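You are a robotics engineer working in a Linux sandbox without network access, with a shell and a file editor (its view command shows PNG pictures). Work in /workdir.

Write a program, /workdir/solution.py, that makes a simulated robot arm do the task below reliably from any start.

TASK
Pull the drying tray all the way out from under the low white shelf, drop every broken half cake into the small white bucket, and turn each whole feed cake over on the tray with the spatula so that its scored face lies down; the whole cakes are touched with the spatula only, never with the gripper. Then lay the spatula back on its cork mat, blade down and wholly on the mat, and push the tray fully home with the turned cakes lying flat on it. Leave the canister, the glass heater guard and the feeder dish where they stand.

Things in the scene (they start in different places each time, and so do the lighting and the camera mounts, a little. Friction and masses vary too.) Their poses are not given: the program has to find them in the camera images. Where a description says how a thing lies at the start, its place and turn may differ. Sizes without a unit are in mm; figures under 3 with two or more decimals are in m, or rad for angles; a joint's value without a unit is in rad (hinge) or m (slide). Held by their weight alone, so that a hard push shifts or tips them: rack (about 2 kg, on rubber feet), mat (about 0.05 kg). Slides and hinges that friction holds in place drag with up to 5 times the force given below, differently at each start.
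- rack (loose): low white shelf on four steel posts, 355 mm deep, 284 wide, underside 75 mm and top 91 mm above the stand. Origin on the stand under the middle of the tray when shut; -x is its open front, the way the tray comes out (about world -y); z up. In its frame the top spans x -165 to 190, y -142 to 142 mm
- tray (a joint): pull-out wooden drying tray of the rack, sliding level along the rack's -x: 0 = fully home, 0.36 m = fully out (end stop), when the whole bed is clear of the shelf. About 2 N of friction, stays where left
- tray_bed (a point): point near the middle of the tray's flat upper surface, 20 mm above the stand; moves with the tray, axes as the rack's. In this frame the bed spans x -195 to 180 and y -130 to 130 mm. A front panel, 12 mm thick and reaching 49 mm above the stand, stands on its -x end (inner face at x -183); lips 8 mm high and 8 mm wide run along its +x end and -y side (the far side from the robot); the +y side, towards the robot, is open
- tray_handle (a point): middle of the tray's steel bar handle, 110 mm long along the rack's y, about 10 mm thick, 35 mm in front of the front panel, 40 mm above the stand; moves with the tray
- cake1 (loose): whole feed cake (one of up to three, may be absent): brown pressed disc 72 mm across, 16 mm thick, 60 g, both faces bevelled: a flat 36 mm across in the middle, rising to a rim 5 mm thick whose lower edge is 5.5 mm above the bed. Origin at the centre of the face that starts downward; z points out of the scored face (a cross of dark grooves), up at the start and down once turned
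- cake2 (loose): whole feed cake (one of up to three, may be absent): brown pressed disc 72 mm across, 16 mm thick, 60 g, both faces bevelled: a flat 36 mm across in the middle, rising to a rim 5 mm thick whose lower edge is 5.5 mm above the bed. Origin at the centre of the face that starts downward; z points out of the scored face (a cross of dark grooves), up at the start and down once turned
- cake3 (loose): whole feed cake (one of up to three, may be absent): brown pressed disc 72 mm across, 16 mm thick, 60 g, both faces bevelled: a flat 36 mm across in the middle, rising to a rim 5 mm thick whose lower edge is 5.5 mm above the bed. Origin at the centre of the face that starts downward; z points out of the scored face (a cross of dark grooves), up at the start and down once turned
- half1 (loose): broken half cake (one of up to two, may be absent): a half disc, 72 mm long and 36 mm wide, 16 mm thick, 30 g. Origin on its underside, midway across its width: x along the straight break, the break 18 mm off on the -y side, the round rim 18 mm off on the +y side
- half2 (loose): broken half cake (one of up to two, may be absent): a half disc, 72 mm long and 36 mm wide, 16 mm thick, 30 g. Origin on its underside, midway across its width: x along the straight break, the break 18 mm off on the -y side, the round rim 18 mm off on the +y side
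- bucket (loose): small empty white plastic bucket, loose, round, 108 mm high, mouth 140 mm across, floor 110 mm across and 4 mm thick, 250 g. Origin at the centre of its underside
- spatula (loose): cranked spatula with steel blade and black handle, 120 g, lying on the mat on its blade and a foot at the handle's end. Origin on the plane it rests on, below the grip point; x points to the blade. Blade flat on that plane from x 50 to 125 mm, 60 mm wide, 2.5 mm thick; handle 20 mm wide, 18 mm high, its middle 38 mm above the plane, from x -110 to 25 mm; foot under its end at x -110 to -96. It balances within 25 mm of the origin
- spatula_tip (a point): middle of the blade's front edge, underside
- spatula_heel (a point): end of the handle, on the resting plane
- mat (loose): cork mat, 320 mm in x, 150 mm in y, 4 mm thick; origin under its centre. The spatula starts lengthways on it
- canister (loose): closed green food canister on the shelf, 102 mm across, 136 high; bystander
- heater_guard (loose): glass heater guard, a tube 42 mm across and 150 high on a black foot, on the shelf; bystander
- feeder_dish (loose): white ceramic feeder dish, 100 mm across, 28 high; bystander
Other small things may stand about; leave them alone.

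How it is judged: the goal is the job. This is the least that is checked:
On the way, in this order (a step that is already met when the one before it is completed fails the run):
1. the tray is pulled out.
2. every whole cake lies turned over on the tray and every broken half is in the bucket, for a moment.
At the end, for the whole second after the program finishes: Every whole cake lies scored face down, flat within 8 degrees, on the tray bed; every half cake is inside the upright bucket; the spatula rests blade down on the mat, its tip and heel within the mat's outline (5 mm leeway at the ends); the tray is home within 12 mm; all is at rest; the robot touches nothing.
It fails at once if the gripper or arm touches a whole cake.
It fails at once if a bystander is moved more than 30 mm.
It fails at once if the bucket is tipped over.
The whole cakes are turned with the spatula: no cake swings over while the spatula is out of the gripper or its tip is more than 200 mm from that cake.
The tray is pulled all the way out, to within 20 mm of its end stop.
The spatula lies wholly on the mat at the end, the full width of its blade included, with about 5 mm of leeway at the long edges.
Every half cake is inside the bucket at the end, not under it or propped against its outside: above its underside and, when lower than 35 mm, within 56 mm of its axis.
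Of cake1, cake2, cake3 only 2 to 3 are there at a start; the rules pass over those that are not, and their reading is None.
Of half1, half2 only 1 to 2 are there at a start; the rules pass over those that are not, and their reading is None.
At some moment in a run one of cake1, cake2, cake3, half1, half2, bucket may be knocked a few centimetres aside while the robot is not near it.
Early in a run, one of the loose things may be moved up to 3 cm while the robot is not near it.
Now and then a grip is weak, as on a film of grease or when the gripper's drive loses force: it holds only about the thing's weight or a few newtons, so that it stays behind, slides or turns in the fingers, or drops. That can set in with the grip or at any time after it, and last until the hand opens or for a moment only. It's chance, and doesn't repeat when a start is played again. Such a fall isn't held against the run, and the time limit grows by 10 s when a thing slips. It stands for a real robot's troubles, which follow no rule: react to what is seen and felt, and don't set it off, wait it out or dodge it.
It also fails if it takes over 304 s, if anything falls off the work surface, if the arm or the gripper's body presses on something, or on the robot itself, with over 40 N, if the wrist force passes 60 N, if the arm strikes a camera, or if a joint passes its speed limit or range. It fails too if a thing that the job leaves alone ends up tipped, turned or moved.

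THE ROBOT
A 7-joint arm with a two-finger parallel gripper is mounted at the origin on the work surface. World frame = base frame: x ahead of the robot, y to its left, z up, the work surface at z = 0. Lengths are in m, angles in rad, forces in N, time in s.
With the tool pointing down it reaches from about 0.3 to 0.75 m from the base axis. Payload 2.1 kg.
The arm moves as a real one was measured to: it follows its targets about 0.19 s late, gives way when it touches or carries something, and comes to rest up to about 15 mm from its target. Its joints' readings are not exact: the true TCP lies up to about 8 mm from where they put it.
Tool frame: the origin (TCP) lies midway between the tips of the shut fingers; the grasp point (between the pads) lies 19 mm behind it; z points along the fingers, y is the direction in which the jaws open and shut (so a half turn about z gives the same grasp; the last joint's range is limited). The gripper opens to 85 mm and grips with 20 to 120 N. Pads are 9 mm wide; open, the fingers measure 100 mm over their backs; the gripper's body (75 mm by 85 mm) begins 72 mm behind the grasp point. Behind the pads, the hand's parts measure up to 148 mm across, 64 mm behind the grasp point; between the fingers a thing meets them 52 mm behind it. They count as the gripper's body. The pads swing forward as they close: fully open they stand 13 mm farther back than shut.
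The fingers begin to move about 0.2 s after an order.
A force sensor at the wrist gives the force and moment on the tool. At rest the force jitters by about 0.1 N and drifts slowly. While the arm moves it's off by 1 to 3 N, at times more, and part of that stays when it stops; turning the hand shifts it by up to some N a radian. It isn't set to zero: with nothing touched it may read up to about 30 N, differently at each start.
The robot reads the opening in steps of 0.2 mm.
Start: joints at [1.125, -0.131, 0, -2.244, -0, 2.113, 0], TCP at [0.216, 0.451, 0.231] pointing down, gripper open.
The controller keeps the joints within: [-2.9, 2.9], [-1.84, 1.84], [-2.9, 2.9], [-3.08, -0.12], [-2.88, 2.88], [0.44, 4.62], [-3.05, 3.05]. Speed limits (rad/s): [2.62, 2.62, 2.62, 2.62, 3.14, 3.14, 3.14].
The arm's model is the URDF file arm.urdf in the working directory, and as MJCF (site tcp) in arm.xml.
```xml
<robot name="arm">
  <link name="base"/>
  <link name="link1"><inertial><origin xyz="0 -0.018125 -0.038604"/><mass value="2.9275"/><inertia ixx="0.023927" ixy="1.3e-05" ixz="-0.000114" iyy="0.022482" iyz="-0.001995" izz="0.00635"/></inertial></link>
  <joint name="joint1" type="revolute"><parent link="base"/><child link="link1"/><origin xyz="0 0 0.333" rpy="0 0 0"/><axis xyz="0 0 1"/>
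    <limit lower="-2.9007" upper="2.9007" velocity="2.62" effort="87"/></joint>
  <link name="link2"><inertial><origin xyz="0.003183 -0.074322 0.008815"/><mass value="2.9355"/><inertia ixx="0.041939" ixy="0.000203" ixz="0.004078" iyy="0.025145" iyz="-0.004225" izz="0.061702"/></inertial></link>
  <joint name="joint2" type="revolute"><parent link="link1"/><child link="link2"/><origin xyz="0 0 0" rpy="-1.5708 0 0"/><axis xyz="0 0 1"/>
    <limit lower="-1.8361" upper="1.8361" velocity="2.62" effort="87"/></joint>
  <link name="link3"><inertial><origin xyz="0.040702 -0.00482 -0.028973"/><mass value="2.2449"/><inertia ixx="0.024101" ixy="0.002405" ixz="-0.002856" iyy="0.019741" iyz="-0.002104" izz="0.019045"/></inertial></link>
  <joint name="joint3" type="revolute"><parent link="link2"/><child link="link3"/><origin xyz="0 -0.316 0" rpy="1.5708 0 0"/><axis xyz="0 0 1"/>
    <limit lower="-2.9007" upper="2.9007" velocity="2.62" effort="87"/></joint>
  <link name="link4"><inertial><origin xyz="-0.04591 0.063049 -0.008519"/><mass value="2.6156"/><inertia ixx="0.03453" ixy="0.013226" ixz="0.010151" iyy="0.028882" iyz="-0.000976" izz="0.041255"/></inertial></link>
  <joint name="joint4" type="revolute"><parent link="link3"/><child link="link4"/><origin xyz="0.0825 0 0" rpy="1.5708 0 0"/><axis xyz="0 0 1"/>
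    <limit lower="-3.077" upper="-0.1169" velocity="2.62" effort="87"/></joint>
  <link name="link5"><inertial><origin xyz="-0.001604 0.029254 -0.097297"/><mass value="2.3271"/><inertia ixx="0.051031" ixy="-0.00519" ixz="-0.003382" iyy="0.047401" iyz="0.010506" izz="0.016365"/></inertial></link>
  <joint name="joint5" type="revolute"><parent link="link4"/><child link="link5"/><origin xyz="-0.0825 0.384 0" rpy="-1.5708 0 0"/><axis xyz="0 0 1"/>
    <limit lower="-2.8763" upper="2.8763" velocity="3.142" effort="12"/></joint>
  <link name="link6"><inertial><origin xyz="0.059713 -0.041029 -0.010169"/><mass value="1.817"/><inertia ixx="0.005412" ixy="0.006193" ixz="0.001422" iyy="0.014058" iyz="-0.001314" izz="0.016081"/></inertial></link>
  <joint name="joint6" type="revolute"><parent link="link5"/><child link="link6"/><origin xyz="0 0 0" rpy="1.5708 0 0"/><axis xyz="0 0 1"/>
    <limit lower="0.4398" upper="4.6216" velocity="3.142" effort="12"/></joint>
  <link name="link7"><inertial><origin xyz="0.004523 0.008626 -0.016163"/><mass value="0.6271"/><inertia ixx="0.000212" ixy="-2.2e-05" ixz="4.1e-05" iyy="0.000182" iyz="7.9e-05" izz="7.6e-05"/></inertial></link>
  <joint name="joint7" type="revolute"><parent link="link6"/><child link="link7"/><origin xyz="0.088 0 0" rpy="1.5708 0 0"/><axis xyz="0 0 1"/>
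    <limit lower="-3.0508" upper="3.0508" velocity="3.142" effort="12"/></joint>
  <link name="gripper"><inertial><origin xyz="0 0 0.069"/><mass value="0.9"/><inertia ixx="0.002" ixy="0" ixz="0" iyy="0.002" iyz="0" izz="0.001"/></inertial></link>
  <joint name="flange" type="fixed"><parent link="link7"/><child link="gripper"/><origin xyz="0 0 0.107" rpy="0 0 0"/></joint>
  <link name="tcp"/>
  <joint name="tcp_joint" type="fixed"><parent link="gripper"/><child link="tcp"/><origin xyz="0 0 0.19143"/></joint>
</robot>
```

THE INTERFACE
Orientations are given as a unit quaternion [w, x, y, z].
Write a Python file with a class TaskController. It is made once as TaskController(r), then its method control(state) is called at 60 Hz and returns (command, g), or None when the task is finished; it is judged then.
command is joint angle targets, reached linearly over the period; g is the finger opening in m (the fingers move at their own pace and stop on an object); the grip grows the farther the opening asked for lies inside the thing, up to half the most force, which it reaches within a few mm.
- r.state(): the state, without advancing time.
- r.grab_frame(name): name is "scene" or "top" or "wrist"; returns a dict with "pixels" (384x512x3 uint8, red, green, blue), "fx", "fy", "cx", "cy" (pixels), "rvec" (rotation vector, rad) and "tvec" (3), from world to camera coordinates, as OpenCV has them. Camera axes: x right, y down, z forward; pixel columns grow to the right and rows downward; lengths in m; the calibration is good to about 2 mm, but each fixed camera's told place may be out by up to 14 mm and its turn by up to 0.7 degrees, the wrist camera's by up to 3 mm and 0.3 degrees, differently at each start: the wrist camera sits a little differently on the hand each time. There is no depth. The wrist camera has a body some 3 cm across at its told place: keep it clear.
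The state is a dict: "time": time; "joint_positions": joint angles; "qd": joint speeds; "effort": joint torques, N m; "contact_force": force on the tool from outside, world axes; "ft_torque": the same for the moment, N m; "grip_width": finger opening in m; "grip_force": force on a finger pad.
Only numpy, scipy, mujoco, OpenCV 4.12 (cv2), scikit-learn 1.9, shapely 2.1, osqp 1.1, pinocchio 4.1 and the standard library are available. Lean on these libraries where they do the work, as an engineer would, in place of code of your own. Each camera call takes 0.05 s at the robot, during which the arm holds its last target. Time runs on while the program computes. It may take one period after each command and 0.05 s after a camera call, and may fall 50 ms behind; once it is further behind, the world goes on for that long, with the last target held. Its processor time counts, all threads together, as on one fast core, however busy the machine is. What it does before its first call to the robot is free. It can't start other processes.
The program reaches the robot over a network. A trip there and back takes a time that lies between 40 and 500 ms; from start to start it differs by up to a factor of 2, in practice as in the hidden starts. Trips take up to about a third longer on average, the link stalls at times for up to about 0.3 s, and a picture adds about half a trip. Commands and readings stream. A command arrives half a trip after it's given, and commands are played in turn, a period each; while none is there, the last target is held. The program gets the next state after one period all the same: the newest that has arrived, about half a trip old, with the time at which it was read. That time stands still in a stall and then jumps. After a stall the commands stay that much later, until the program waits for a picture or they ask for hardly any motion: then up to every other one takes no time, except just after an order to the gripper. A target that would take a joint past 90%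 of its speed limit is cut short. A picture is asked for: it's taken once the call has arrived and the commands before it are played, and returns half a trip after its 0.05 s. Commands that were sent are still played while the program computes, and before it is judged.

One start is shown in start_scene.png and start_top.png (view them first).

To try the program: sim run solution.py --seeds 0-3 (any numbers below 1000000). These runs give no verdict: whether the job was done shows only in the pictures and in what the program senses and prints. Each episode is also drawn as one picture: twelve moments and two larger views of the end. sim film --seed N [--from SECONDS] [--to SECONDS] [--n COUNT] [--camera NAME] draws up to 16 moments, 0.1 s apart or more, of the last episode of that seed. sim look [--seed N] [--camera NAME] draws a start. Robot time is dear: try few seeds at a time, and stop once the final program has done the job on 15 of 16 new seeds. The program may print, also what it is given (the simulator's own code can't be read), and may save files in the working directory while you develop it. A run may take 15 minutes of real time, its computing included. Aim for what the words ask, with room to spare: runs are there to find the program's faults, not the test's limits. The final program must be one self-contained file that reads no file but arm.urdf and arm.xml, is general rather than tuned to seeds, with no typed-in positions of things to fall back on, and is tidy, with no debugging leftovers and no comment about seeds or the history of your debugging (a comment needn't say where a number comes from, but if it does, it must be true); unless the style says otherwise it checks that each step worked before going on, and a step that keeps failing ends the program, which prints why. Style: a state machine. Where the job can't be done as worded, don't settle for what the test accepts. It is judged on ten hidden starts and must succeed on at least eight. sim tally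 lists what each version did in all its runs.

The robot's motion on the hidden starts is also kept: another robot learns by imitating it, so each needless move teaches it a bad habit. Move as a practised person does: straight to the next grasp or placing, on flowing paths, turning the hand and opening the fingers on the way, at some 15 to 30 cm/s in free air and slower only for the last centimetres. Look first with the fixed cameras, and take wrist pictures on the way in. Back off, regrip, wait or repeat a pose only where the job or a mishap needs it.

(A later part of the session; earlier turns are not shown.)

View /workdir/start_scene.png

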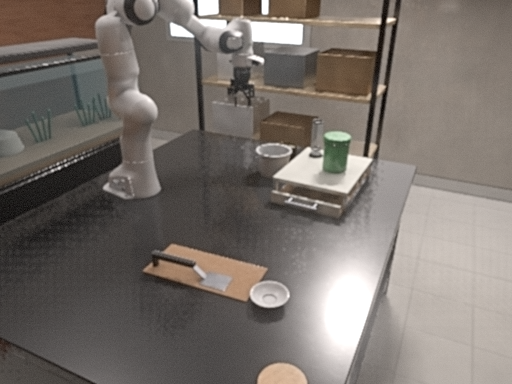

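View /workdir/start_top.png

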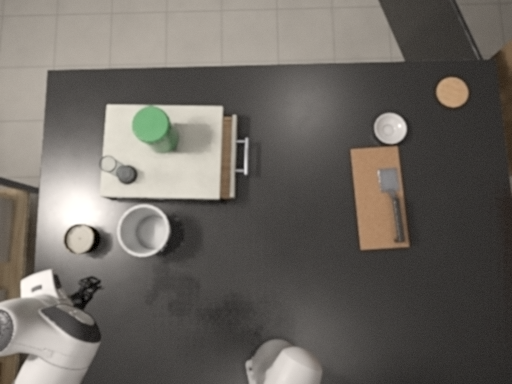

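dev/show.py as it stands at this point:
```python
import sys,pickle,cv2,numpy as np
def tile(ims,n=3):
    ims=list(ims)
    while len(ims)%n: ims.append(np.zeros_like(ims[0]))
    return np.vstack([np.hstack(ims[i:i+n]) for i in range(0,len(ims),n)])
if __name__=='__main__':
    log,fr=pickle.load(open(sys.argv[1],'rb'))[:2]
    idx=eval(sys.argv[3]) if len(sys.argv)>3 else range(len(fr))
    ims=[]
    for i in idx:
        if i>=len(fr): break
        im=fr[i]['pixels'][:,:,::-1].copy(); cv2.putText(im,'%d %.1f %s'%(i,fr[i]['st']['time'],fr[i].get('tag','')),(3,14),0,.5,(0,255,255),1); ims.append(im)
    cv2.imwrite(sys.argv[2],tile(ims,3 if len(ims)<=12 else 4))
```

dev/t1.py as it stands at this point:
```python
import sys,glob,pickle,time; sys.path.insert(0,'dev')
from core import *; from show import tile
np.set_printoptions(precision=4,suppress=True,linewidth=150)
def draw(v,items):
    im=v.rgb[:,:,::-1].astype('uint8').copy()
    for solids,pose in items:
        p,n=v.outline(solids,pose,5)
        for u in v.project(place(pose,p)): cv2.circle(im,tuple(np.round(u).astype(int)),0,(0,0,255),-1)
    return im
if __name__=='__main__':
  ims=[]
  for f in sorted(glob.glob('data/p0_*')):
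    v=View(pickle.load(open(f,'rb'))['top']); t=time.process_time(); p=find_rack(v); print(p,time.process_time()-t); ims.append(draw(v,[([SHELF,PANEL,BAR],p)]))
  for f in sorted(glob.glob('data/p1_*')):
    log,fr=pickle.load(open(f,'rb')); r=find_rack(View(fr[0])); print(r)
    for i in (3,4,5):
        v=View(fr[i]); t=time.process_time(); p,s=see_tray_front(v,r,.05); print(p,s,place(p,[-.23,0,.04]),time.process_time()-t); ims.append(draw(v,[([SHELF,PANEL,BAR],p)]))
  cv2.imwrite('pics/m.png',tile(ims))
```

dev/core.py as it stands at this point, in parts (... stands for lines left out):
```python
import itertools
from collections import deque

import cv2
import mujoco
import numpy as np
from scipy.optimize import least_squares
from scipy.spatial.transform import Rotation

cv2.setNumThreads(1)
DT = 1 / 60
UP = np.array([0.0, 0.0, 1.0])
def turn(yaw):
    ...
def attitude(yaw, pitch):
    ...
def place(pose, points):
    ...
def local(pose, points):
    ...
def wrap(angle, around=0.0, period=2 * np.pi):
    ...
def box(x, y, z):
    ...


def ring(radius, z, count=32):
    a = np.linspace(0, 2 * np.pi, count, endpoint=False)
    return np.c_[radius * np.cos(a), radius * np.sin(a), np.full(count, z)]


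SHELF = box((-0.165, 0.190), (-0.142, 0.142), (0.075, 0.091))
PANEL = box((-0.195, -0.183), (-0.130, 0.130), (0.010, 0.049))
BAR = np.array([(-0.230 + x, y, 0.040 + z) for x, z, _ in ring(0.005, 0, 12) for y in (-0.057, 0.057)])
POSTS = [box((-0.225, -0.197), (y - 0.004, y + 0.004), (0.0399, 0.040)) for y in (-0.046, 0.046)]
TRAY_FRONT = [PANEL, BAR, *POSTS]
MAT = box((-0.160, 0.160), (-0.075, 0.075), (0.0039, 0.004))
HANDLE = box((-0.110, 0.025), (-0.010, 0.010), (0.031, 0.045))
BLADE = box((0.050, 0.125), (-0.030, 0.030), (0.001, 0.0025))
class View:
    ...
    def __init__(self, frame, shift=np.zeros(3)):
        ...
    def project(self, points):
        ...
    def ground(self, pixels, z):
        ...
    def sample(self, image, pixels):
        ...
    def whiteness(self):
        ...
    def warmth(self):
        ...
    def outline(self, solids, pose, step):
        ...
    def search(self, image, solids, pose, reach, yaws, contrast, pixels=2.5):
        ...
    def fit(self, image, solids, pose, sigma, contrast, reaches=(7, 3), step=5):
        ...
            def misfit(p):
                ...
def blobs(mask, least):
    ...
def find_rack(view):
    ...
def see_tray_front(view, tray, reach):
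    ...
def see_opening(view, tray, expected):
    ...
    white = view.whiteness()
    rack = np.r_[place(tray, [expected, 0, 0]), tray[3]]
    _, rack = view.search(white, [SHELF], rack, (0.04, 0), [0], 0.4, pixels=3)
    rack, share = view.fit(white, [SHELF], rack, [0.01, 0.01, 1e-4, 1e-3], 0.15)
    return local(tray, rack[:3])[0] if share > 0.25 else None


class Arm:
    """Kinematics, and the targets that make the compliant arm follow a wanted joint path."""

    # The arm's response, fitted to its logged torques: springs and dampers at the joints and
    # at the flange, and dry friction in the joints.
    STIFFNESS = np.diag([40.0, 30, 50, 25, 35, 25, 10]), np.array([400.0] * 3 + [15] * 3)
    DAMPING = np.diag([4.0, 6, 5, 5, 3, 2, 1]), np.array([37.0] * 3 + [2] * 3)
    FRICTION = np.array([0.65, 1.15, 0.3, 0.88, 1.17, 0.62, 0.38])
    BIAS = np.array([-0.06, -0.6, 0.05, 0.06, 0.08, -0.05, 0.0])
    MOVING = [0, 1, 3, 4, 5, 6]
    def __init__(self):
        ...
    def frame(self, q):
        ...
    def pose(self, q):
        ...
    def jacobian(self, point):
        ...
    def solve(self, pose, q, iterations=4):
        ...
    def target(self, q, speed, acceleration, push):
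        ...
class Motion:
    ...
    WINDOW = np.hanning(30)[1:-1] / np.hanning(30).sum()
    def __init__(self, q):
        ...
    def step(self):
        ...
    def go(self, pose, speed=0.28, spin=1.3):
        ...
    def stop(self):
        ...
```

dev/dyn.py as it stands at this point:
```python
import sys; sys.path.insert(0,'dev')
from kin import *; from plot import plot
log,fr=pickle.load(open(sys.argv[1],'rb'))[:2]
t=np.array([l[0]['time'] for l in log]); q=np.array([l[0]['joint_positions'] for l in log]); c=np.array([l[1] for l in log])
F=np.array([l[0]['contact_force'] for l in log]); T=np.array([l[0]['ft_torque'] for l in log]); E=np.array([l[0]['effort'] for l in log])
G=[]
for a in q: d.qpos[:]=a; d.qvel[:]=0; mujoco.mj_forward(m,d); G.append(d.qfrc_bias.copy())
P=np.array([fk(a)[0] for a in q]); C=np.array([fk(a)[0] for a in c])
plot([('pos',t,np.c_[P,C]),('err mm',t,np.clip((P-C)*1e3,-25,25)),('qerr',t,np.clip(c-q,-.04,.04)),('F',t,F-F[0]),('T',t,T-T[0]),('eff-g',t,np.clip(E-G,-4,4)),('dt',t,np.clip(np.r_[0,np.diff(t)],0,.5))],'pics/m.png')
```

```bash
cd /workdir; python - <<'E'
s=open('dev/core.py').read()
a=s.index('SHELF = box'); b=s.index('class Arm:')
new='''# Shapes in their own frames, as the corners of convex solids.
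SHELF = box((-0.165, 0.190), (-0.142, 0.142), (0.075, 0.091))
PANEL = box((-0.195, -0.183), (-0.130, 0.130), (0.010, 0.049))
BAR = np.array([(-0.230 + x, y, 0.040 + z) for x, z, _ in ring(0.005, 0, 12) for y in (-0.057, 0.057)])
POSTS = [box((-0.225, -0.197), (y - 0.004, y + 0.004), (0.0399, 0.040)) for y in (-0.046, 0.046)]
TRAY_FRONT = [PANEL, BAR, *POSTS]
BED = np.vstack([box((-0.183, 0.180), (-0.130, 0.130), [0.020]), box([0.180], (-0.130, 0.130), [0.028]),
                 [(-0.183, -0.130, 0.028)]])
CAKE = np.vstack([ring(0.018, 0), ring(0.036, 0.0055), ring(0.036, 0.0105), ring(0.018, 0.016)])
HALF = CAKE[CAKE[:, 1] > -1e-6] - [0, 0.018, 0]
BUCKET_RIM = ring(0.070, 0.107)
MAT = box((-0.160, 0.160), (-0.075, 0.075), (0.0039, 0.004))
HANDLE = box((-0.110, 0.025), (-0.010, 0.010), (0.031, 0.045))
BLADE = box((0.050, 0.125), (-0.030, 0.030), (0.001, 0.0025))
SPATULA = [HANDLE, BLADE]
BED_HEIGHT, CAKE_RADIUS = 0.020, 0.036


def hand_solids(opening):
    """What the wrist camera sees of the hand, in the hand's frame."""
    inner = opening / 2 - 0.002
    finger = np.vstack([box((-0.008, 0.008), (inner, inner + 0.013), [-0.002]),
                        box((-0.016, 0.016), (inner, inner + 0.024), [0.045])])
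    links = np.vstack([box((-0.018, 0.018), (inner, inner + 0.040), [0.045]),
                       box((-0.022, 0.022), (0.004, 0.085), [0.095])])
    body = box((-0.020, 0.030), (-0.050, 0.050), (0.075, 0.100))
    return [finger, finger * [1, -1, 1], links, links * [1, -1, 1], body]


class View:
    """One picture with its calibration. `shift` corrects the camera's told place."""

    def __init__(self, frame, shift=0.0):
        self.rgb = frame["pixels"].astype(np.float32)
        self.rotation = cv2.Rodrigues(np.asarray(frame["rvec"], float))[0]
        self.eye = -self.rotation.T @ np.asarray(frame["tvec"], float) + shift
        self.focal = np.array([frame["fx"], frame["fy"]])
        self.centre = np.array([frame["cx"], frame["cy"]])
        self.free = np.ones(self.rgb.shape[:2], np.float32)

    @cached_property
    def whiteness(self):
        return np.log(self.rgb.min(2) + 20)

    @cached_property
    def warmth(self):
        """High on cork, wood and cake, near zero on anything grey, whatever the light."""
        return (self.rgb[..., 0] - self.rgb[..., 2]) / (self.rgb.sum(2) / 3 + 20)

    @cached_property
    def colour(self):
        """Brightness, warmth and hue, scaled so that a like step in any of them is a like edge."""
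        mix = np.array([[0.3, 0.4, 0.3], [1, 0, -1], [2.5, -5, 2.5]])
        return cv2.transform(np.log(cv2.GaussianBlur(self.rgb, (0, 0), 0.6) + 20), mix)

    def project(self, points):
        p = (points - self.eye) @ self.rotation.T
        return p[..., :2] / p[..., 2:] * self.focal + self.centre

    def ground(self, pixels, z):
        """Where the rays of pixels meet the level plane at height z."""
        xy = (np.asarray(pixels, float) - self.centre) / self.focal
        rays = np.concatenate([xy, np.ones_like(xy[..., :1])], -1) @ self.rotation
        return self.eye + rays * (z - self.eye[2]) / rays[..., 2:]

    def hide(self, solids, pose):
        """Mark the pixels that these solids cover as telling nothing."""
        for solid in solids:
            cv2.fillConvexPoly(self.free, cv2.convexHull(self.project(place(pose, solid)).astype(np.int32)), 0)

    def sample(self, image, pixels):
        """Image values at a 2-D array of pixel positions; NaN where nothing can be seen."""
        pixels = pixels.astype(np.float32)
        values = cv2.remap(image, pixels, None, cv2.INTER_LINEAR)
        values[cv2.remap(self.free, pixels, None, cv2.INTER_LINEAR) < 0.99] = np.nan
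        return values

    def outline(self, solids, pose, step):
        """Points along the silhouettes of convex solids (body frame) and their outward image normals."""
        points, normals = [], []
        for solid in solids:
            uv = self.project(place(pose, solid))
            hull = cv2.convexHull(uv.astype(np.float32), returnPoints=False).ravel()
            ends = np.r_[hull, hull[0]]
            along = np.diff(uv[ends], axis=0)
            lengths = np.linalg.norm(along, axis=1)
            run = np.r_[0, np.cumsum(lengths)]
            at = np.arange(step / 2, run[-1], step)
            side = np.searchsorted(run, at) - 1
            share = ((at - run[side]) / lengths[side])[:, None]
            points.append(solid[ends[side]] * (1 - share) + solid[ends[side + 1]] * share)
            normals.append(along[side, ::-1] * [1, -1] / lengths[side, None])
        return np.vstack(points), np.vstack(normals)

    @staticmethod
    def edge(inside, outside):
        """Step across an outline: signed in a plain image, of either sign in a colour image."""
        return inside - outside if inside.ndim == 2 else np.linalg.norm(inside - outside, axis=2)

    def search(self, image, solids, pose, reach, yaws, contrast, pixels=3):
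        """Best (score, pose) of the solids on a grid of level shifts and turns round `pose`."""
        cell = pixels * np.linalg.norm(pose[:3] - self.eye) / self.focal[0]
        steps = [np.arange(-int(r / cell), int(r / cell) + 1) * cell for r in np.broadcast_to(reach, 2)]
        shifts = box(*steps, [0.0]) @ turn(pose[3]).T
        best = (-np.inf, pose)
        for yaw in yaws:
            turned = np.r_[pose[:3], pose[3] + yaw]
            points, normals = self.outline(solids, turned, 3 * pixels)
            uv = self.project(place(turned, points) + shifts[:, None])
            step = self.edge(self.sample(image, uv - pixels * normals), self.sample(image, uv + pixels * normals))
            score = np.nan_to_num(np.clip(step / contrast, -1, 1)).mean(1)
            if score.max() > best[0]:
                best = (score.max(), turned + np.r_[shifts[score.argmax()], 0])
        return best

    def fit(self, image, solids, pose, doubt, contrast, reaches=(7, 3)):
        """Fit the solids' outlines to edges in `image`, given the doubt in each value of `pose`.

        Returns the pose and the share of the visible outline that lies on an edge.
        """
        prior = pose = np.array(pose, float)
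        for reach in reaches:
            points, normals = self.outline(solids, pose, 4)
            uv = self.project(place(pose, points))
            offsets = np.arange(-reach - 1, reach + 1.01, 0.5)
            profile = self.sample(image, uv[:, None] + offsets[:, None] * normals[:, None])
            step = self.edge(profile[:, :-4], profile[:, 4:])
            seen = np.isfinite(step).all(1)
            step, offsets = np.nan_to_num(step), offsets[2:-2]
            peak = (step * np.exp(-0.5 * (offsets / reach) ** 2)).argmax(1)
            height = step[np.arange(len(peak)), peak]
            good = seen & (height > contrast)
            if good.sum() < 10:
                return pose, 0.0
            weight = np.clip(step - height[:, None] / 2, 0, None) * (abs(offsets - offsets[peak, None]) < 1.6)
            points, normals, weight = points[good], normals[good], weight[good]
            found = uv[good] + normals * (weight @ offsets / weight.sum(1))[:, None]

            def misfit(p):
                across = ((self.project(place(p, points)) - found) * normals).sum(1)
                return np.r_[np.sign(across) * np.sqrt(np.log1p(across ** 2)), (p - prior) / doubt]

            result = least_squares(misfit, pose, x_scale=doubt, method="lm", xtol=1e-5, ftol=1e-3)
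            pose = result.x
        return pose, (abs(result.fun[:len(points)]) < 1.1).sum() / seen.sum()


class EdgeMap:
    """Edge strength by direction on a level plane, for finding flat outlines anywhere on it."""

    CELL, BORDER, DIRECTIONS = 0.002, 20, 12

    def __init__(self, view, pose, x_range, y_range):
        self.pose = pose
        pad = self.BORDER * self.CELL
        xs, ys = (np.arange(low - pad, high + pad, self.CELL / 2) for low, high in (x_range, y_range))
        grid = np.stack(np.meshgrid(xs, ys, [0.008], indexing="ij"), -1)[:, :, 0]
        image = view.sample(view.colour, view.project(place(pose, grid)))
        gx, gy = (cv2.Sobel(image, -1, *order, scale=0.25) for order in ((0, 1), (1, 0)))
        xx, xy, yy = (cv2.transform(a * b, np.ones((1, 3))) for a, b in ((gx, gx), (gx, gy), (gy, gy)))
        inner = slice(self.BORDER, -self.BORDER)
        self.cells = grid[::2, ::2][inner, inner] * [1, 1, 0]
        self.seen = cv2.erode(np.isfinite(xx).astype(np.float32), np.ones((3, 3)))[::2, ::2]
        xx, xy, yy = np.nan_to_num([xx, xy, yy])
        self.edges = []
        for angle in np.arange(self.DIRECTIONS) * np.pi / self.DIRECTIONS:
            c, s = np.float32([np.cos(2 * angle), np.sin(2 * angle)])
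            excess = c * (xx - yy) + 2 * s * xy - 0.6 * (xx + yy)
            strength = np.clip(np.sqrt(np.maximum(excess, 0)) / 0.09 - 0.2, 0, 1)
            self.edges.append(cv2.dilate(strength, np.ones((3, 3)))[::2, ::2] * self.seen)

    def match(self, points, headings):
        """Score, for each cell, of an outline given as points with the headings of their normals."""
        rows, columns = self.cells.shape[:2]
        total, seen = np.zeros((2, rows, columns), np.float32)
        directions = np.round(headings / np.pi * self.DIRECTIONS).astype(int) % self.DIRECTIONS
        for (i, j), k in zip(np.round(points[:, :2] / self.CELL).astype(int) + self.BORDER, directions):
            total += self.edges[k][i:i + rows, j:j + columns]
            seen += self.seen[i:i + rows, j:j + columns]
        return total / (0.75 * seen + 0.25 * len(points))

    def peaks(self, score, least, spacing, taken=()):
        """Yield (cell index, world position) of the best scores that keep their distance."""
        score, world = score.copy(), place(self.pose, self.cells)
        for position in taken:
            score[np.linalg.norm(world[..., :2] - position[:2], axis=2) < spacing] = 0
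        while score.max() > least:
            index = np.unravel_index(score.argmax(), score.shape)
            print('   peak', score.max())
            yield index, world[index]
            score[np.linalg.norm(world - world[index], axis=2) < spacing] = 0


@dataclass
class Cake:
    position: np.ndarray
    scored_up: bool


def groove_depth(view, position):
    """How much darker than the face around it the darkest cross on a cake is."""
    rings = np.array([ring(r, min(0.016, 0.0215 - 0.3056 * r), 96) for r in np.arange(0.008, 0.033, 0.002)])
    light = np.ma.masked_invalid(view.sample(view.colour, view.project(rings + position))[..., 0])
    dip = np.ma.minimum(np.roll(light, 4, 1), np.roll(light, -4, 1)) - light
    return dip.reshape(-1, 24).mean(0).max()


def find_cakes(view, edges):
    headings = np.linspace(0, 2 * np.pi, 48, endpoint=False)
    cakes = []
    for _, position in edges.peaks(edges.match(ring(0.0355, 0, 48), headings), 0.6, 0.055):
        pose, share = view.fit(view.colour, [CAKE], np.r_[position, 0], [0.003, 0.003, 1e-4, 1e-3], 0.08, (3, 2))
        print('  cake', local(edges.pose,pose[:3]), share, groove_depth(view, pose[:3]))
        if share > 0.6:
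            cakes.append(Cake(pose[:3], groove_depth(view, pose[:3]) > 0.05))
    return cakes


def find_halves(view, edges, cakes):
    arc, flat = np.linspace(0.15, np.pi - 0.15, 16), np.linspace(-0.031, 0.031, 12)
    points = np.r_[np.c_[0.0355 * np.cos(arc), 0.0355 * np.sin(arc) - 0.018, 0 * arc], box(flat, [-0.0185], [0])]
    headings = np.r_[arc, np.full(len(flat), np.pi / 2)]
    yaws = np.linspace(0, 2 * np.pi, 48, endpoint=False)
    scores = np.array([edges.match(points @ turn(yaw).T, headings + yaw) for yaw in yaws])
    halves = []
    for index, position in edges.peaks(scores.max(0), 0.55, 0.040, [cake.position for cake in cakes]):
        start = np.r_[position, edges.pose[3] + yaws[scores[(slice(None), *index)].argmax()]]
        pose, share = view.fit(view.colour, [HALF], start, [0.003, 0.003, 1e-4, 0.1], 0.08, (4, 2))
        inside, beyond = (view.sample(view.colour, view.project(place(pose, box(flat * 0.6, ys, [0.01])))[None])[0]
                          for ys in ((-0.008, 0.0, 0.008), (-0.036, -0.042, -0.048)))
        print('  half', local(edges.pose,pose[:3]), share, np.nanmedian(inside,0),np.nanmedian(beyond,0))
        if share > 0.6:
            halves.append(pose)
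    return halves


def blobs(mask, least):
    """Pixel positions of each connected region of at least `least` pixels, largest first."""
    _, labels, stats, _ = cv2.connectedComponentsWithStats(mask.astype(np.uint8))
    order = 1 + np.argsort(-stats[1:, cv2.CC_STAT_AREA])
    return [np.argwhere(labels == k)[:, ::-1] for k in order if stats[k, cv2.CC_STAT_AREA] >= least]


def find_rack(view):
    """Rack pose from above: the shelf is sought round the green canister that stands on it."""
    red, green, blue = view.rgb.transpose(2, 0, 1)
    for blob in blobs((green > 1.2 * red + 8) & (green > 1.1 * blue + 8), 300):
        start = np.r_[view.ground(blob.mean(0), 0.2)[:2], 0, np.pi / 2]
        _, pose = view.search(view.whiteness, [SHELF], start, 0.15, np.radians(np.arange(-16, 17, 4)), 0.5, 4)
        pose, share = view.fit(view.whiteness, [SHELF], pose, [0.02, 0.02, 1e-4, 0.1], 0.15)
        if share > 0.5:
            return pose
    return None


def find_mat(view):
    """Mat pose from above: the cork-coloured patch of the right size."""
    cork = cv2.morphologyEx((view.warmth > 0.2).astype(np.uint8), cv2.MORPH_OPEN, np.ones((3, 3)))
    for blob in blobs(cork, 1500):
        centre, size, angle = cv2.minAreaRect(view.ground(blob, 0.004)[:, :2].astype(np.float32))
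        if abs(max(size) - 0.32) < 0.03 and abs(min(size) - 0.15) < 0.025:
            return np.r_[centre, 0, wrap(np.radians(angle + 90 * (size[1] > size[0])), 0, np.pi)]
    return None


def find_spatula(view, mat):
    """Spatula pose from above, lying either way round on the mat."""
    yaws = np.radians([end + skew for end in (0, 180) for skew in range(-18, 19, 3)])
    score, pose = view.search(-view.warmth, SPATULA, mat + [0, 0, 0.004, 0], (0.06, 0.05), yaws, 0.3, 1.5)
    print('spat',score)
    return pose if score > 0.3 else None


def find_bucket(view):
    """Bucket pose from above: the best white circle of its size within the arm's reach."""
    score, pose = view.search(view.whiteness, [BUCKET_RIM], np.array([0.4, 0, 0, 0]), (0.4, 0.7), [0], 0.6, 2)
    print('bucket',score)
    return pose if score > 0.4 else None


def see_tray_front(view, tray, reach):
    """Tray pose from a wrist picture of its front panel and handle."""
    _, pose = view.search(view.whiteness, TRAY_FRONT, tray, reach, np.radians([-2, 0, 2]), 0.4, 4)
    return view.fit(view.whiteness, TRAY_FRONT, pose, [0.01, 0.01, 0.002, 0.03], 0.15)


def see_opening(view, tray, expected):
    """How far the tray stands out of the rack, or None if the shelf is not made out."""
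    rack = np.r_[place(tray, [expected, 0, 0]), tray[3]]
    _, rack = view.search(view.whiteness, [SHELF], rack, (0.04, 0), [0], 0.4)
    rack, share = view.fit(view.whiteness, [SHELF], rack, [0.01, 0.01, 1e-4, 1e-3], 0.15)
    return local(tray, rack[:3])[0] if share > 0.25 else None


'''
s=s[:a]+new+s[b:]
s=s.replace("from collections import deque\n","from collections import deque\nfrom dataclasses import dataclass\nfrom functools import cached_property\n")
open('dev/core.py','w').write(s)
E
cat > dev/t2.py <<'E'
import sys,glob,pickle,time; sys.path.insert(0,'dev')
from core import *; from show import tile; from t1 import draw
A=Arm(); ims=[]
def wv(f):
    v=View(f); v.hide(hand_solids(f['st']['grip_width']),A.pose(f['st']['joint_positions'])); return v
for f in sorted(glob.glob('data/p2_*')):
    log,fr,tray=pickle.load(open(f,'rb'))
    v=View(fr[0]); t=time.process_time(); mat=find_mat(v); sp=find_spatula(v,mat); b=find_bucket(v); print(mat,sp,b,time.process_time()-t)
    ims.append(draw(v,[([MAT],mat),(SPATULA,sp),([BUCKET_RIM],b)]))
    for i in (3,5,6):
        v=wv(fr[i]) if i>3 else View(fr[i]); t=time.process_time()
        _,tr=v.search(v.warmth,[BED],tray,.04 if i==3 else .01,[0],.2)
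        tr,sh=v.fit(v.warmth,[BED],tr,[.005,.005,.005,.02],.08); print(i,'tray',tray,tr,sh)
        e=EdgeMap(v,tr+[0,0,.02,0],(-.17,.16),(-.115,.12)); c=find_cakes(v,e); h=find_halves(v,e,c); print(time.process_time()-t)
        im=draw(v,[([BED],tr)]+[([CAKE],np.r_[k.position,0]) for k in c]+[([HALF],k) for k in h]); im[v.free<.5,0]=120; ims.append(im)
cv2.imwrite('pics/m.png',tile(ims,4))
E
OMP_NUM_THREADS=1 python dev/t2.py
```

View /workdir/pics/m.png

```text
spat 0.47794062
bucket 0.53893435
[ 0.4791 -0.3993  0.     -0.092 ] [ 0.4854 -0.385   0.004  -0.0397] [0.2947 0.3346 0.     0.    ] 0.15548088999999993
3 tray [ 0.5073 -0.0383  0.0073  1.5061] [ 0.5012 -0.019   0.0125  1.4861] 0.6634615384615384
0.04740146700000003
5 tray [ 0.5073 -0.0383  0.0073  1.5061] [ 0.504  -0.0377  0.0073  1.4984] 0.8705357142857143
   peak 0.8955136
  cake [ 0.0162  0.0525 -0.    ] 0.8771929824561403 0.16713729271521935
   peak 0.802665
  cake [0.0927 0.0501 0.    ] 0.7543859649122807 0.08599512393657978
   peak 0.7905424
  cake [-0.0775  0.0469  0.    ] 0.9122807017543859 0.1800238169156588
   peak 0.9105076
  half [ 0.0382 -0.0495 -0.    ] 0.9024390243902439 [4.8592 0.2895 0.0372] [5.1526 0.3014 0.0519]
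   peak 0.77027076
  half [-0.0521 -0.0592 -0.    ] 0.8571428571428571 [4.8636 0.2968 0.0353] [5.1377 0.3277 0.0518]
   peak 0.5925172
  half [ 0.0058 -0.1145 -0.    ] 0.7333333333333333 [5.0208 0.3109 0.0502] [5.0295 0.3077 0.0477]
   peak 0.57816935
  half [-0.0652 -0.1125 -0.    ] 0.5172413793103449 [5.0999 0.3163 0.0478] [nan nan nan]
   peak 0.5619172
  half [ 0.1563  0.0962 -0.    ] 0.52 [4.9525 0.2682 0.0452] [4.1669 0.0147 0.0111]
   peak 0.55184764
  half [-0.1443  0.1088 -0.    ] 0.48 [5.2179 0.2942 0.0309] [4.7223 0.0093 0.0245]
0.094623503
6 tray [ 0.5073 -0.0383  0.0073  1.5061] [ 0.5082 -0.0367  0.0086  1.5115] 0.40512820512820513
   peak 0.87541866
  cake [ 0.0193  0.0563 -0.    ] 0.8888888888888888 0.17328966580904448
   peak 0.8307943
  cake [-0.0735  0.0518 -0.    ] 0.8024691358024691 0.22054521854107195
   peak 0.8123796
  cake [ 0.0966  0.0536 -0.    ] 0.8148148148148148 -0.000972756972679725
   peak 0.6193722
  cake [-0.0646 -0.056  -0.    ] 0.7878787878787878 0.0025205612182617188
   peak 0.84210527
  half [ 0.038  -0.0458 -0.    ] 0.9393939393939394 [4.7125 0.2796 0.0436] [5.0504 0.3003 0.0507]
   peak 0.575823
  half [0.1458 0.0669 0.    ] 0.38571428571428573 [4.8546 0.2683 0.0387] [4.0494 0.0163 0.0135]
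   peak 0.5657236
  half [-0.1226  0.0163 -0.    ] 0.5 [5.1097 0.3106 0.0401] [5.0926 0.3075 0.0407]
   peak 0.55649143
  half [-0.146  0.061  0.   ] 0.5510204081632653 [5.0664 0.3287 0.0445] [5.0827 0.3206 0.0378]
0.09540939299999995
spat 0.49817833
bucket 0.4811816
[ 0.4431 -0.4503  0.     -0.1646] [ 0.4448 -0.4402  0.004  -0.1123] [0.3112 0.3043 0.     0.    ] 0.12067520300000001
3 tray [ 0.5574 -0.0954  0.0064  1.5925] [ 0.5459 -0.0878  0.0136  1.5863] 0.66
   peak 0.59872764
  half [-0.1625  0.0463  0.    ] 0.7333333333333333 [ 5.4963  0.054  -0.0128] [ 4.7106  0.3891 -0.0228]
0.055000442000000094
5 tray [ 0.5574 -0.0954  0.0064  1.5925] [ 0.5543 -0.0964  0.0083  1.5858] 0.8392857142857143
   peak 0.8159248
  cake [-0.1004  0.0437  0.    ] 0.9122807017543859 0.15170690646538368
   peak 0.7799826
  cake [-0.0129  0.0421  0.    ] 0.875 0.19489086591280425
   peak 0.7727844
  cake [ 0.0866  0.0504 -0.    ] 0.8070175438596491 0.16324685170100287
   peak 0.8253506
  half [ 0.0434 -0.0559 -0.    ] 0.9142857142857143 [4.8456 0.2621 0.0456] [ 5.1722  0.3014 -0.0415]
   peak 0.55152327
  half [0.1336 0.1089 0.    ] 0.5 [ 5.0569  0.2525 -0.0498] [4.3757 0.0094 0.0264]
0.07838984000000004
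6 tray [ 0.5574 -0.0954  0.0064  1.5925] [ 0.5599 -0.0932  0.0056  1.5986] 0.32124352331606215
   peak 0.8355009
  cake [-0.1011  0.0495 -0.    ] 0.9259259259259259 0.16872235444875863
   peak 0.8212084
  cake [ 0.0896  0.0552 -0.    ] 0.7037037037037037 0.06593376856583816
   peak 0.8049546
  cake [-0.0126  0.047   0.    ] 0.8860759493670886 0.2266412881704477
   peak 0.6837253
  half [ 0.0437 -0.0481 -0.    ] 0.9047619047619048 [4.6469 0.2722 0.0506] [ 5.0592  0.2967 -0.0413]
0.07821177999999995
spat 0.4842258
bucket 0.48122448
[ 0.4789 -0.3725  0.     -0.0662] [ 0.504  -0.3741  0.004   3.1801] [0.3174 0.3048 0.     0.    ] 0.11545511899999994
3 tray [ 0.5292 -0.0944  0.0061  1.5103] [ 0.5285 -0.0734  0.0119  1.5034] 0.797979797979798
0.05422839199999996
5 tray [ 0.5292 -0.0944  0.0061  1.5103] [ 0.5266 -0.0935  0.0058  1.5067] 0.874439461883408
   peak 0.80127907
  cake [ 0.0078  0.0451 -0.    ] 0.875 0.07373309135437012
   peak 0.7901051
  cake [ 0.0999  0.0412 -0.    ] 0.8214285714285714 0.01835781794327956
   peak 0.7840604
  cake [-0.0856  0.0369  0.    ] 0.8928571428571429 0.18183183670043945
   peak 0.80142844
  half [-0.0533 -0.0544 -0.    ] 0.9047619047619048 [4.8832 0.2936 0.0338] [ 5.1851  0.3189 -0.05  ]
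   peak 0.6012998
  half [ 0.1332 -0.0055  0.    ] 0.6590909090909091 [ 4.9526  0.3224 -0.0333] [ 4.9902  0.3057 -0.0459]
   peak 0.5998121
  half [-0.0502 -0.1005 -0.    ] 0.5555555555555556 [ 5.2104  0.3196 -0.0448] [4.5382 0.0056 0.0282]
   peak 0.59449
  half [-0.1447  0.109  -0.    ] 0.6 [ 5.0919  0.3449 -0.044 ] [4.7922 0.0037 0.025 ]
   peak 0.58857924
  half [ 0.1486  0.0429 -0.    ] 0.48936170212765956 [ 4.8581  0.3243 -0.027 ] [4.2065 0.0032 0.0207]
   peak 0.5716688
  half [-0.0043 -0.0042 -0.    ] 0.5 [ 5.1535  0.33   -0.0425] [ 5.2279  0.3113 -0.0581]
   peak 0.5691218
  half [ 0.1421  0.1088 -0.    ] 0.5306122448979592 [ 4.8649  0.3378 -0.0313] [4.341  0.0047 0.0234]
   peak 0.56326455
  half [-0.1192 -0.007  -0.    ] 0.5909090909090909 [ 5.1623  0.3325 -0.0477] [ 5.2056  0.3228 -0.0523]
0.11428169799999988
6 tray [ 0.5292 -0.0944  0.0061  1.5103] [ 0.5317 -0.0932  0.007   1.5172] 0.4823529411764706
   peak 0.85349196
  cake [ 0.0109  0.0502 -0.    ] 0.825 0.06297310499044564
   peak 0.81486654
  cake [ 0.1012  0.0462 -0.    ] 0.7125 0.07892082287715031
   peak 0.7989145
  cake [-0.0823  0.042  -0.    ] 0.85 0.18616135303790754
   peak 0.723249
  half [-0.1394 -0.0403  0.    ] 0.7222222222222222 [ 5.0899  0.3262 -0.053 ] [ 5.0676  0.3161 -0.0514]
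   peak 0.7049618
  half [-0.053  -0.0506  0.    ] 0.8214285714285714 [4.7981 0.2936 0.0274] [ 5.1327  0.3068 -0.0538]
   peak 0.65753424
  half [ 0.0676 -0.0386 -0.    ] 0.75 [ 4.9379  0.3038 -0.0566] [ 4.9506  0.3297 -0.0399]
   peak 0.6403341
  half [ 0.1307 -0.0392  0.    ] 0.6976744186046512 [ 4.8217  0.3062 -0.0475] [ 4.8181  0.3203 -0.0298]
   peak 0.6295891
  half [-0.1034 -0.0381  0.    ] 0.7878787878787878 [ 5.1348  0.3131 -0.0505] [ 5.0693  0.3121 -0.0433]
   peak 0.59346575
  half [0.1474 0.0155 0.    ] 0.484375 [ 4.7722  0.3116 -0.0216] [4.1765 0.0041 0.0222]
   peak 0.581907
  half [-0.0015  0.0001 -0.    ] 0.5 [ 5.085   0.3145 -0.0424] [ 5.1411  0.3085 -0.0544]
   peak 0.56588465
  half [ 0.1518  0.0593 -0.    ] 0.42028985507246375 [ 4.7267  0.3197 -0.017 ] [4.3353 0.0033 0.0265]
   peak 0.56528723
  half [-0.1226  0.0007 -0.    ] 0.5079365079365079 [ 5.0638  0.329  -0.0489] [ 5.1215  0.3145 -0.0502]
0.12672850800000002
spat 0.46312255
bucket 0.4278916
[ 0.4604 -0.2492  0.     -0.2762] [ 0.4557 -0.2479  0.004  -0.2762] [ 0.5256 -0.245   0.      0.    ] 0.12652351799999995
3 tray [ 0.6737 -0.006   0.0051  1.6481] [0.6436 0.0311 0.0044 1.6374] 0.7040816326530612
   peak 0.57851726
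  half [-0.1061  0.1064  0.    ] 0.7333333333333333 [ 5.2225  0.3766 -0.1397] [ 4.3068  0.0582 -0.0297]
0.06263234800000017
5 tray [ 0.6737 -0.006   0.0051  1.6481] [ 0.6692 -0.0105  0.0079  1.643 ] 0.8766519823788547
   peak 0.88596076
  cake [-0.0957  0.0514 -0.    ] 1.0 0.09039537723247822
   peak 0.88100696
  cake [ 0.0958  0.0389 -0.    ] 0.9298245614035088 0.04081471149738018
   peak 0.943144
  half [ 0.0311 -0.0538 -0.    ] 0.926829268292683 [4.8299 0.2544 0.0568] [ 5.1701  0.2846 -0.0347]
   peak 0.6437585
  half [ 0.1486  0.0515 -0.    ] 0.7083333333333334 [ 5.0403  0.3129 -0.0323] [4.1741 0.141  0.0337]
   peak 0.62270164
  half [ 0.0841 -0.0732  0.    ] 0.6 [ 5.2643  0.2567 -0.0293] [ 5.1722  0.2911 -0.0412]
   peak 0.6144777
  half [0.0265 0.0396 0.    ] 0.717391304347826 [ 5.0747  0.3223 -0.0445] [ 5.1384  0.2966 -0.0505]
   peak 0.5823279
  half [0.1345 0.1065 0.    ] 0.52 [ 5.0263  0.3236 -0.0275] [4.3263 0.0425 0.0479]
   peak 0.5808676
  half [-0.127   0.1085 -0.    ] 0.58 [ 4.9891  0.3216 -0.0442] [4.1775 0.0317 0.0652]
   peak 0.5799188
  half [ 0.0191 -0.1101  0.    ] 0.7037037037037037 [ 4.8996  0.2774 -0.0344] [5.0143 0.2463 0.0512]
   peak 0.5782779
  half [-0.0591 -0.0906 -0.    ] 0.7586206896551724 [ 5.1885  0.284  -0.0442] [4.3494 0.1399 0.0312]
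   peak 0.57788235
  half [-0.0131 -0.0684 -0.    ] 0.6904761904761905 [ 5.1647  0.289  -0.0391] [ 4.9142  0.2681 -0.0431]
   peak 0.5768458
  half [0.0407 0.0006 0.    ] 0.7111111111111111 [ 5.1733  0.2839 -0.0442] [ 5.1213  0.3013 -0.0318]
   peak 0.5696421
  half [ 0.0942  0.103  -0.    ] 0.5714285714285714 [ 4.9969  0.3339 -0.0199] [4.4281 0.0502 0.0465]
   peak 0.56957406
  half [-0.0676  0.1086 -0.    ] 0.58 [ 4.9898  0.3179 -0.0362] [4.1693 0.0547 0.056 ]
   peak 0.5560236
  half [-0.0343  0.0371 -0.    ] 0.5217391304347826 [ 5.1226  0.2997 -0.0373] [ 5.1809  0.2819 -0.0456]
   peak 0.55520445
  half [ 0.1492 -0.0136  0.    ] 0.6363636363636364 [ 5.1456  0.2914 -0.0479] [4.2329 0.1492 0.0356]
0.13964191800000014
6 tray [ 0.6737 -0.006   0.0051  1.6481] [ 0.6762 -0.0063  0.0048  1.6537] 0.3386243386243386
   peak 0.9357083
  cake [ 0.0962  0.0453 -0.    ] 0.875 0.06026170803950383
   peak 0.9280314
  cake [-0.0975  0.0588 -0.    ] 0.9634146341463414 0.09779023207150973
   peak 0.87648207
  half [ 0.0267 -0.0344  0.    ] 1.0 [4.6011 0.2545 0.0541] [ 5.0146  0.2838 -0.0344]
   peak 0.68947834
  half [ 0.1352  0.0887 -0.    ] 0.6428571428571429 [ 4.9031  0.3183 -0.0249] [ 4.8834  0.3118 -0.0256]
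   peak 0.68528444
  half [-0.1508  0.0267  0.    ] 0.8260869565217391 [ 4.9296  0.3095 -0.0477] [ 4.9803  0.297  -0.0498]
   peak 0.6786062
  half [-0.0212 -0.0688  0.    ] 0.9285714285714286 [ 5.022   0.2818 -0.0291] [ 5.0436  0.2797 -0.0392]
   peak 0.6488041
  half [0.028  0.0467 0.    ] 0.7076923076923077 [ 4.9503  0.3147 -0.0372] [ 5.006   0.2859 -0.0481]
   peak 0.64363784
  half [-0.1478  0.0891 -0.    ] 0.7380952380952381 [ 4.8244  0.3304 -0.0301] [ 4.8411  0.3138 -0.0235]
   peak 0.6405843
  half [ 0.1481  0.0307 -0.    ] 0.49230769230769234 [ 4.9384  0.302  -0.0407] [3.8884 0.1836 0.0243]
   peak 0.6238638
  half [ 0.0652 -0.0114 -0.    ] 0.5094339622641509 [ 5.0224  0.283  -0.0406] [ 4.7994  0.291  -0.0036]
   peak 0.59313834
  half [ 0.0425  0.0892 -0.    ] 0.6376811594202898 [ 4.8798  0.3338 -0.0161] [ 4.9394  0.3013 -0.0288]
   peak 0.57803094
  half [-0.0999 -0.0459  0.    ] 0.8181818181818182 [ 4.8435  0.3492 -0.0289] [ 4.995   0.2974 -0.0444]
   peak 0.57670796
  half [ 0.096   0.1089 -0.    ] 0.5833333333333334 [ 4.8779  0.3275 -0.0194] [nan nan nan]
   peak 0.5760041
  half [-0.0333 -0.0136 -0.    ] 0.6779661016949152 [ 4.9915  0.2904 -0.0446] [ 5.038   0.2807 -0.0348]
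   peak 0.57548934
  half [-0.0341  0.0447 -0.    ] 0.5384615384615384 [ 4.9828  0.2959 -0.0381] [ 5.036   0.2788 -0.0407]
   peak 0.5548256
  half [ 0.1476 -0.0097  0.    ] 0.6065573770491803 [ 5.0457  0.2804 -0.0443] [3.9173 0.1828 0.0151]
0.14107369800000003
/workdir/dev/core.py:281: RuntimeWarning: All-NaN slice encountered
  print('  half', local(edges.pose,pose[:3]), share, np.nanmedian(inside,0),np.nanmedian(beyond,0))
```

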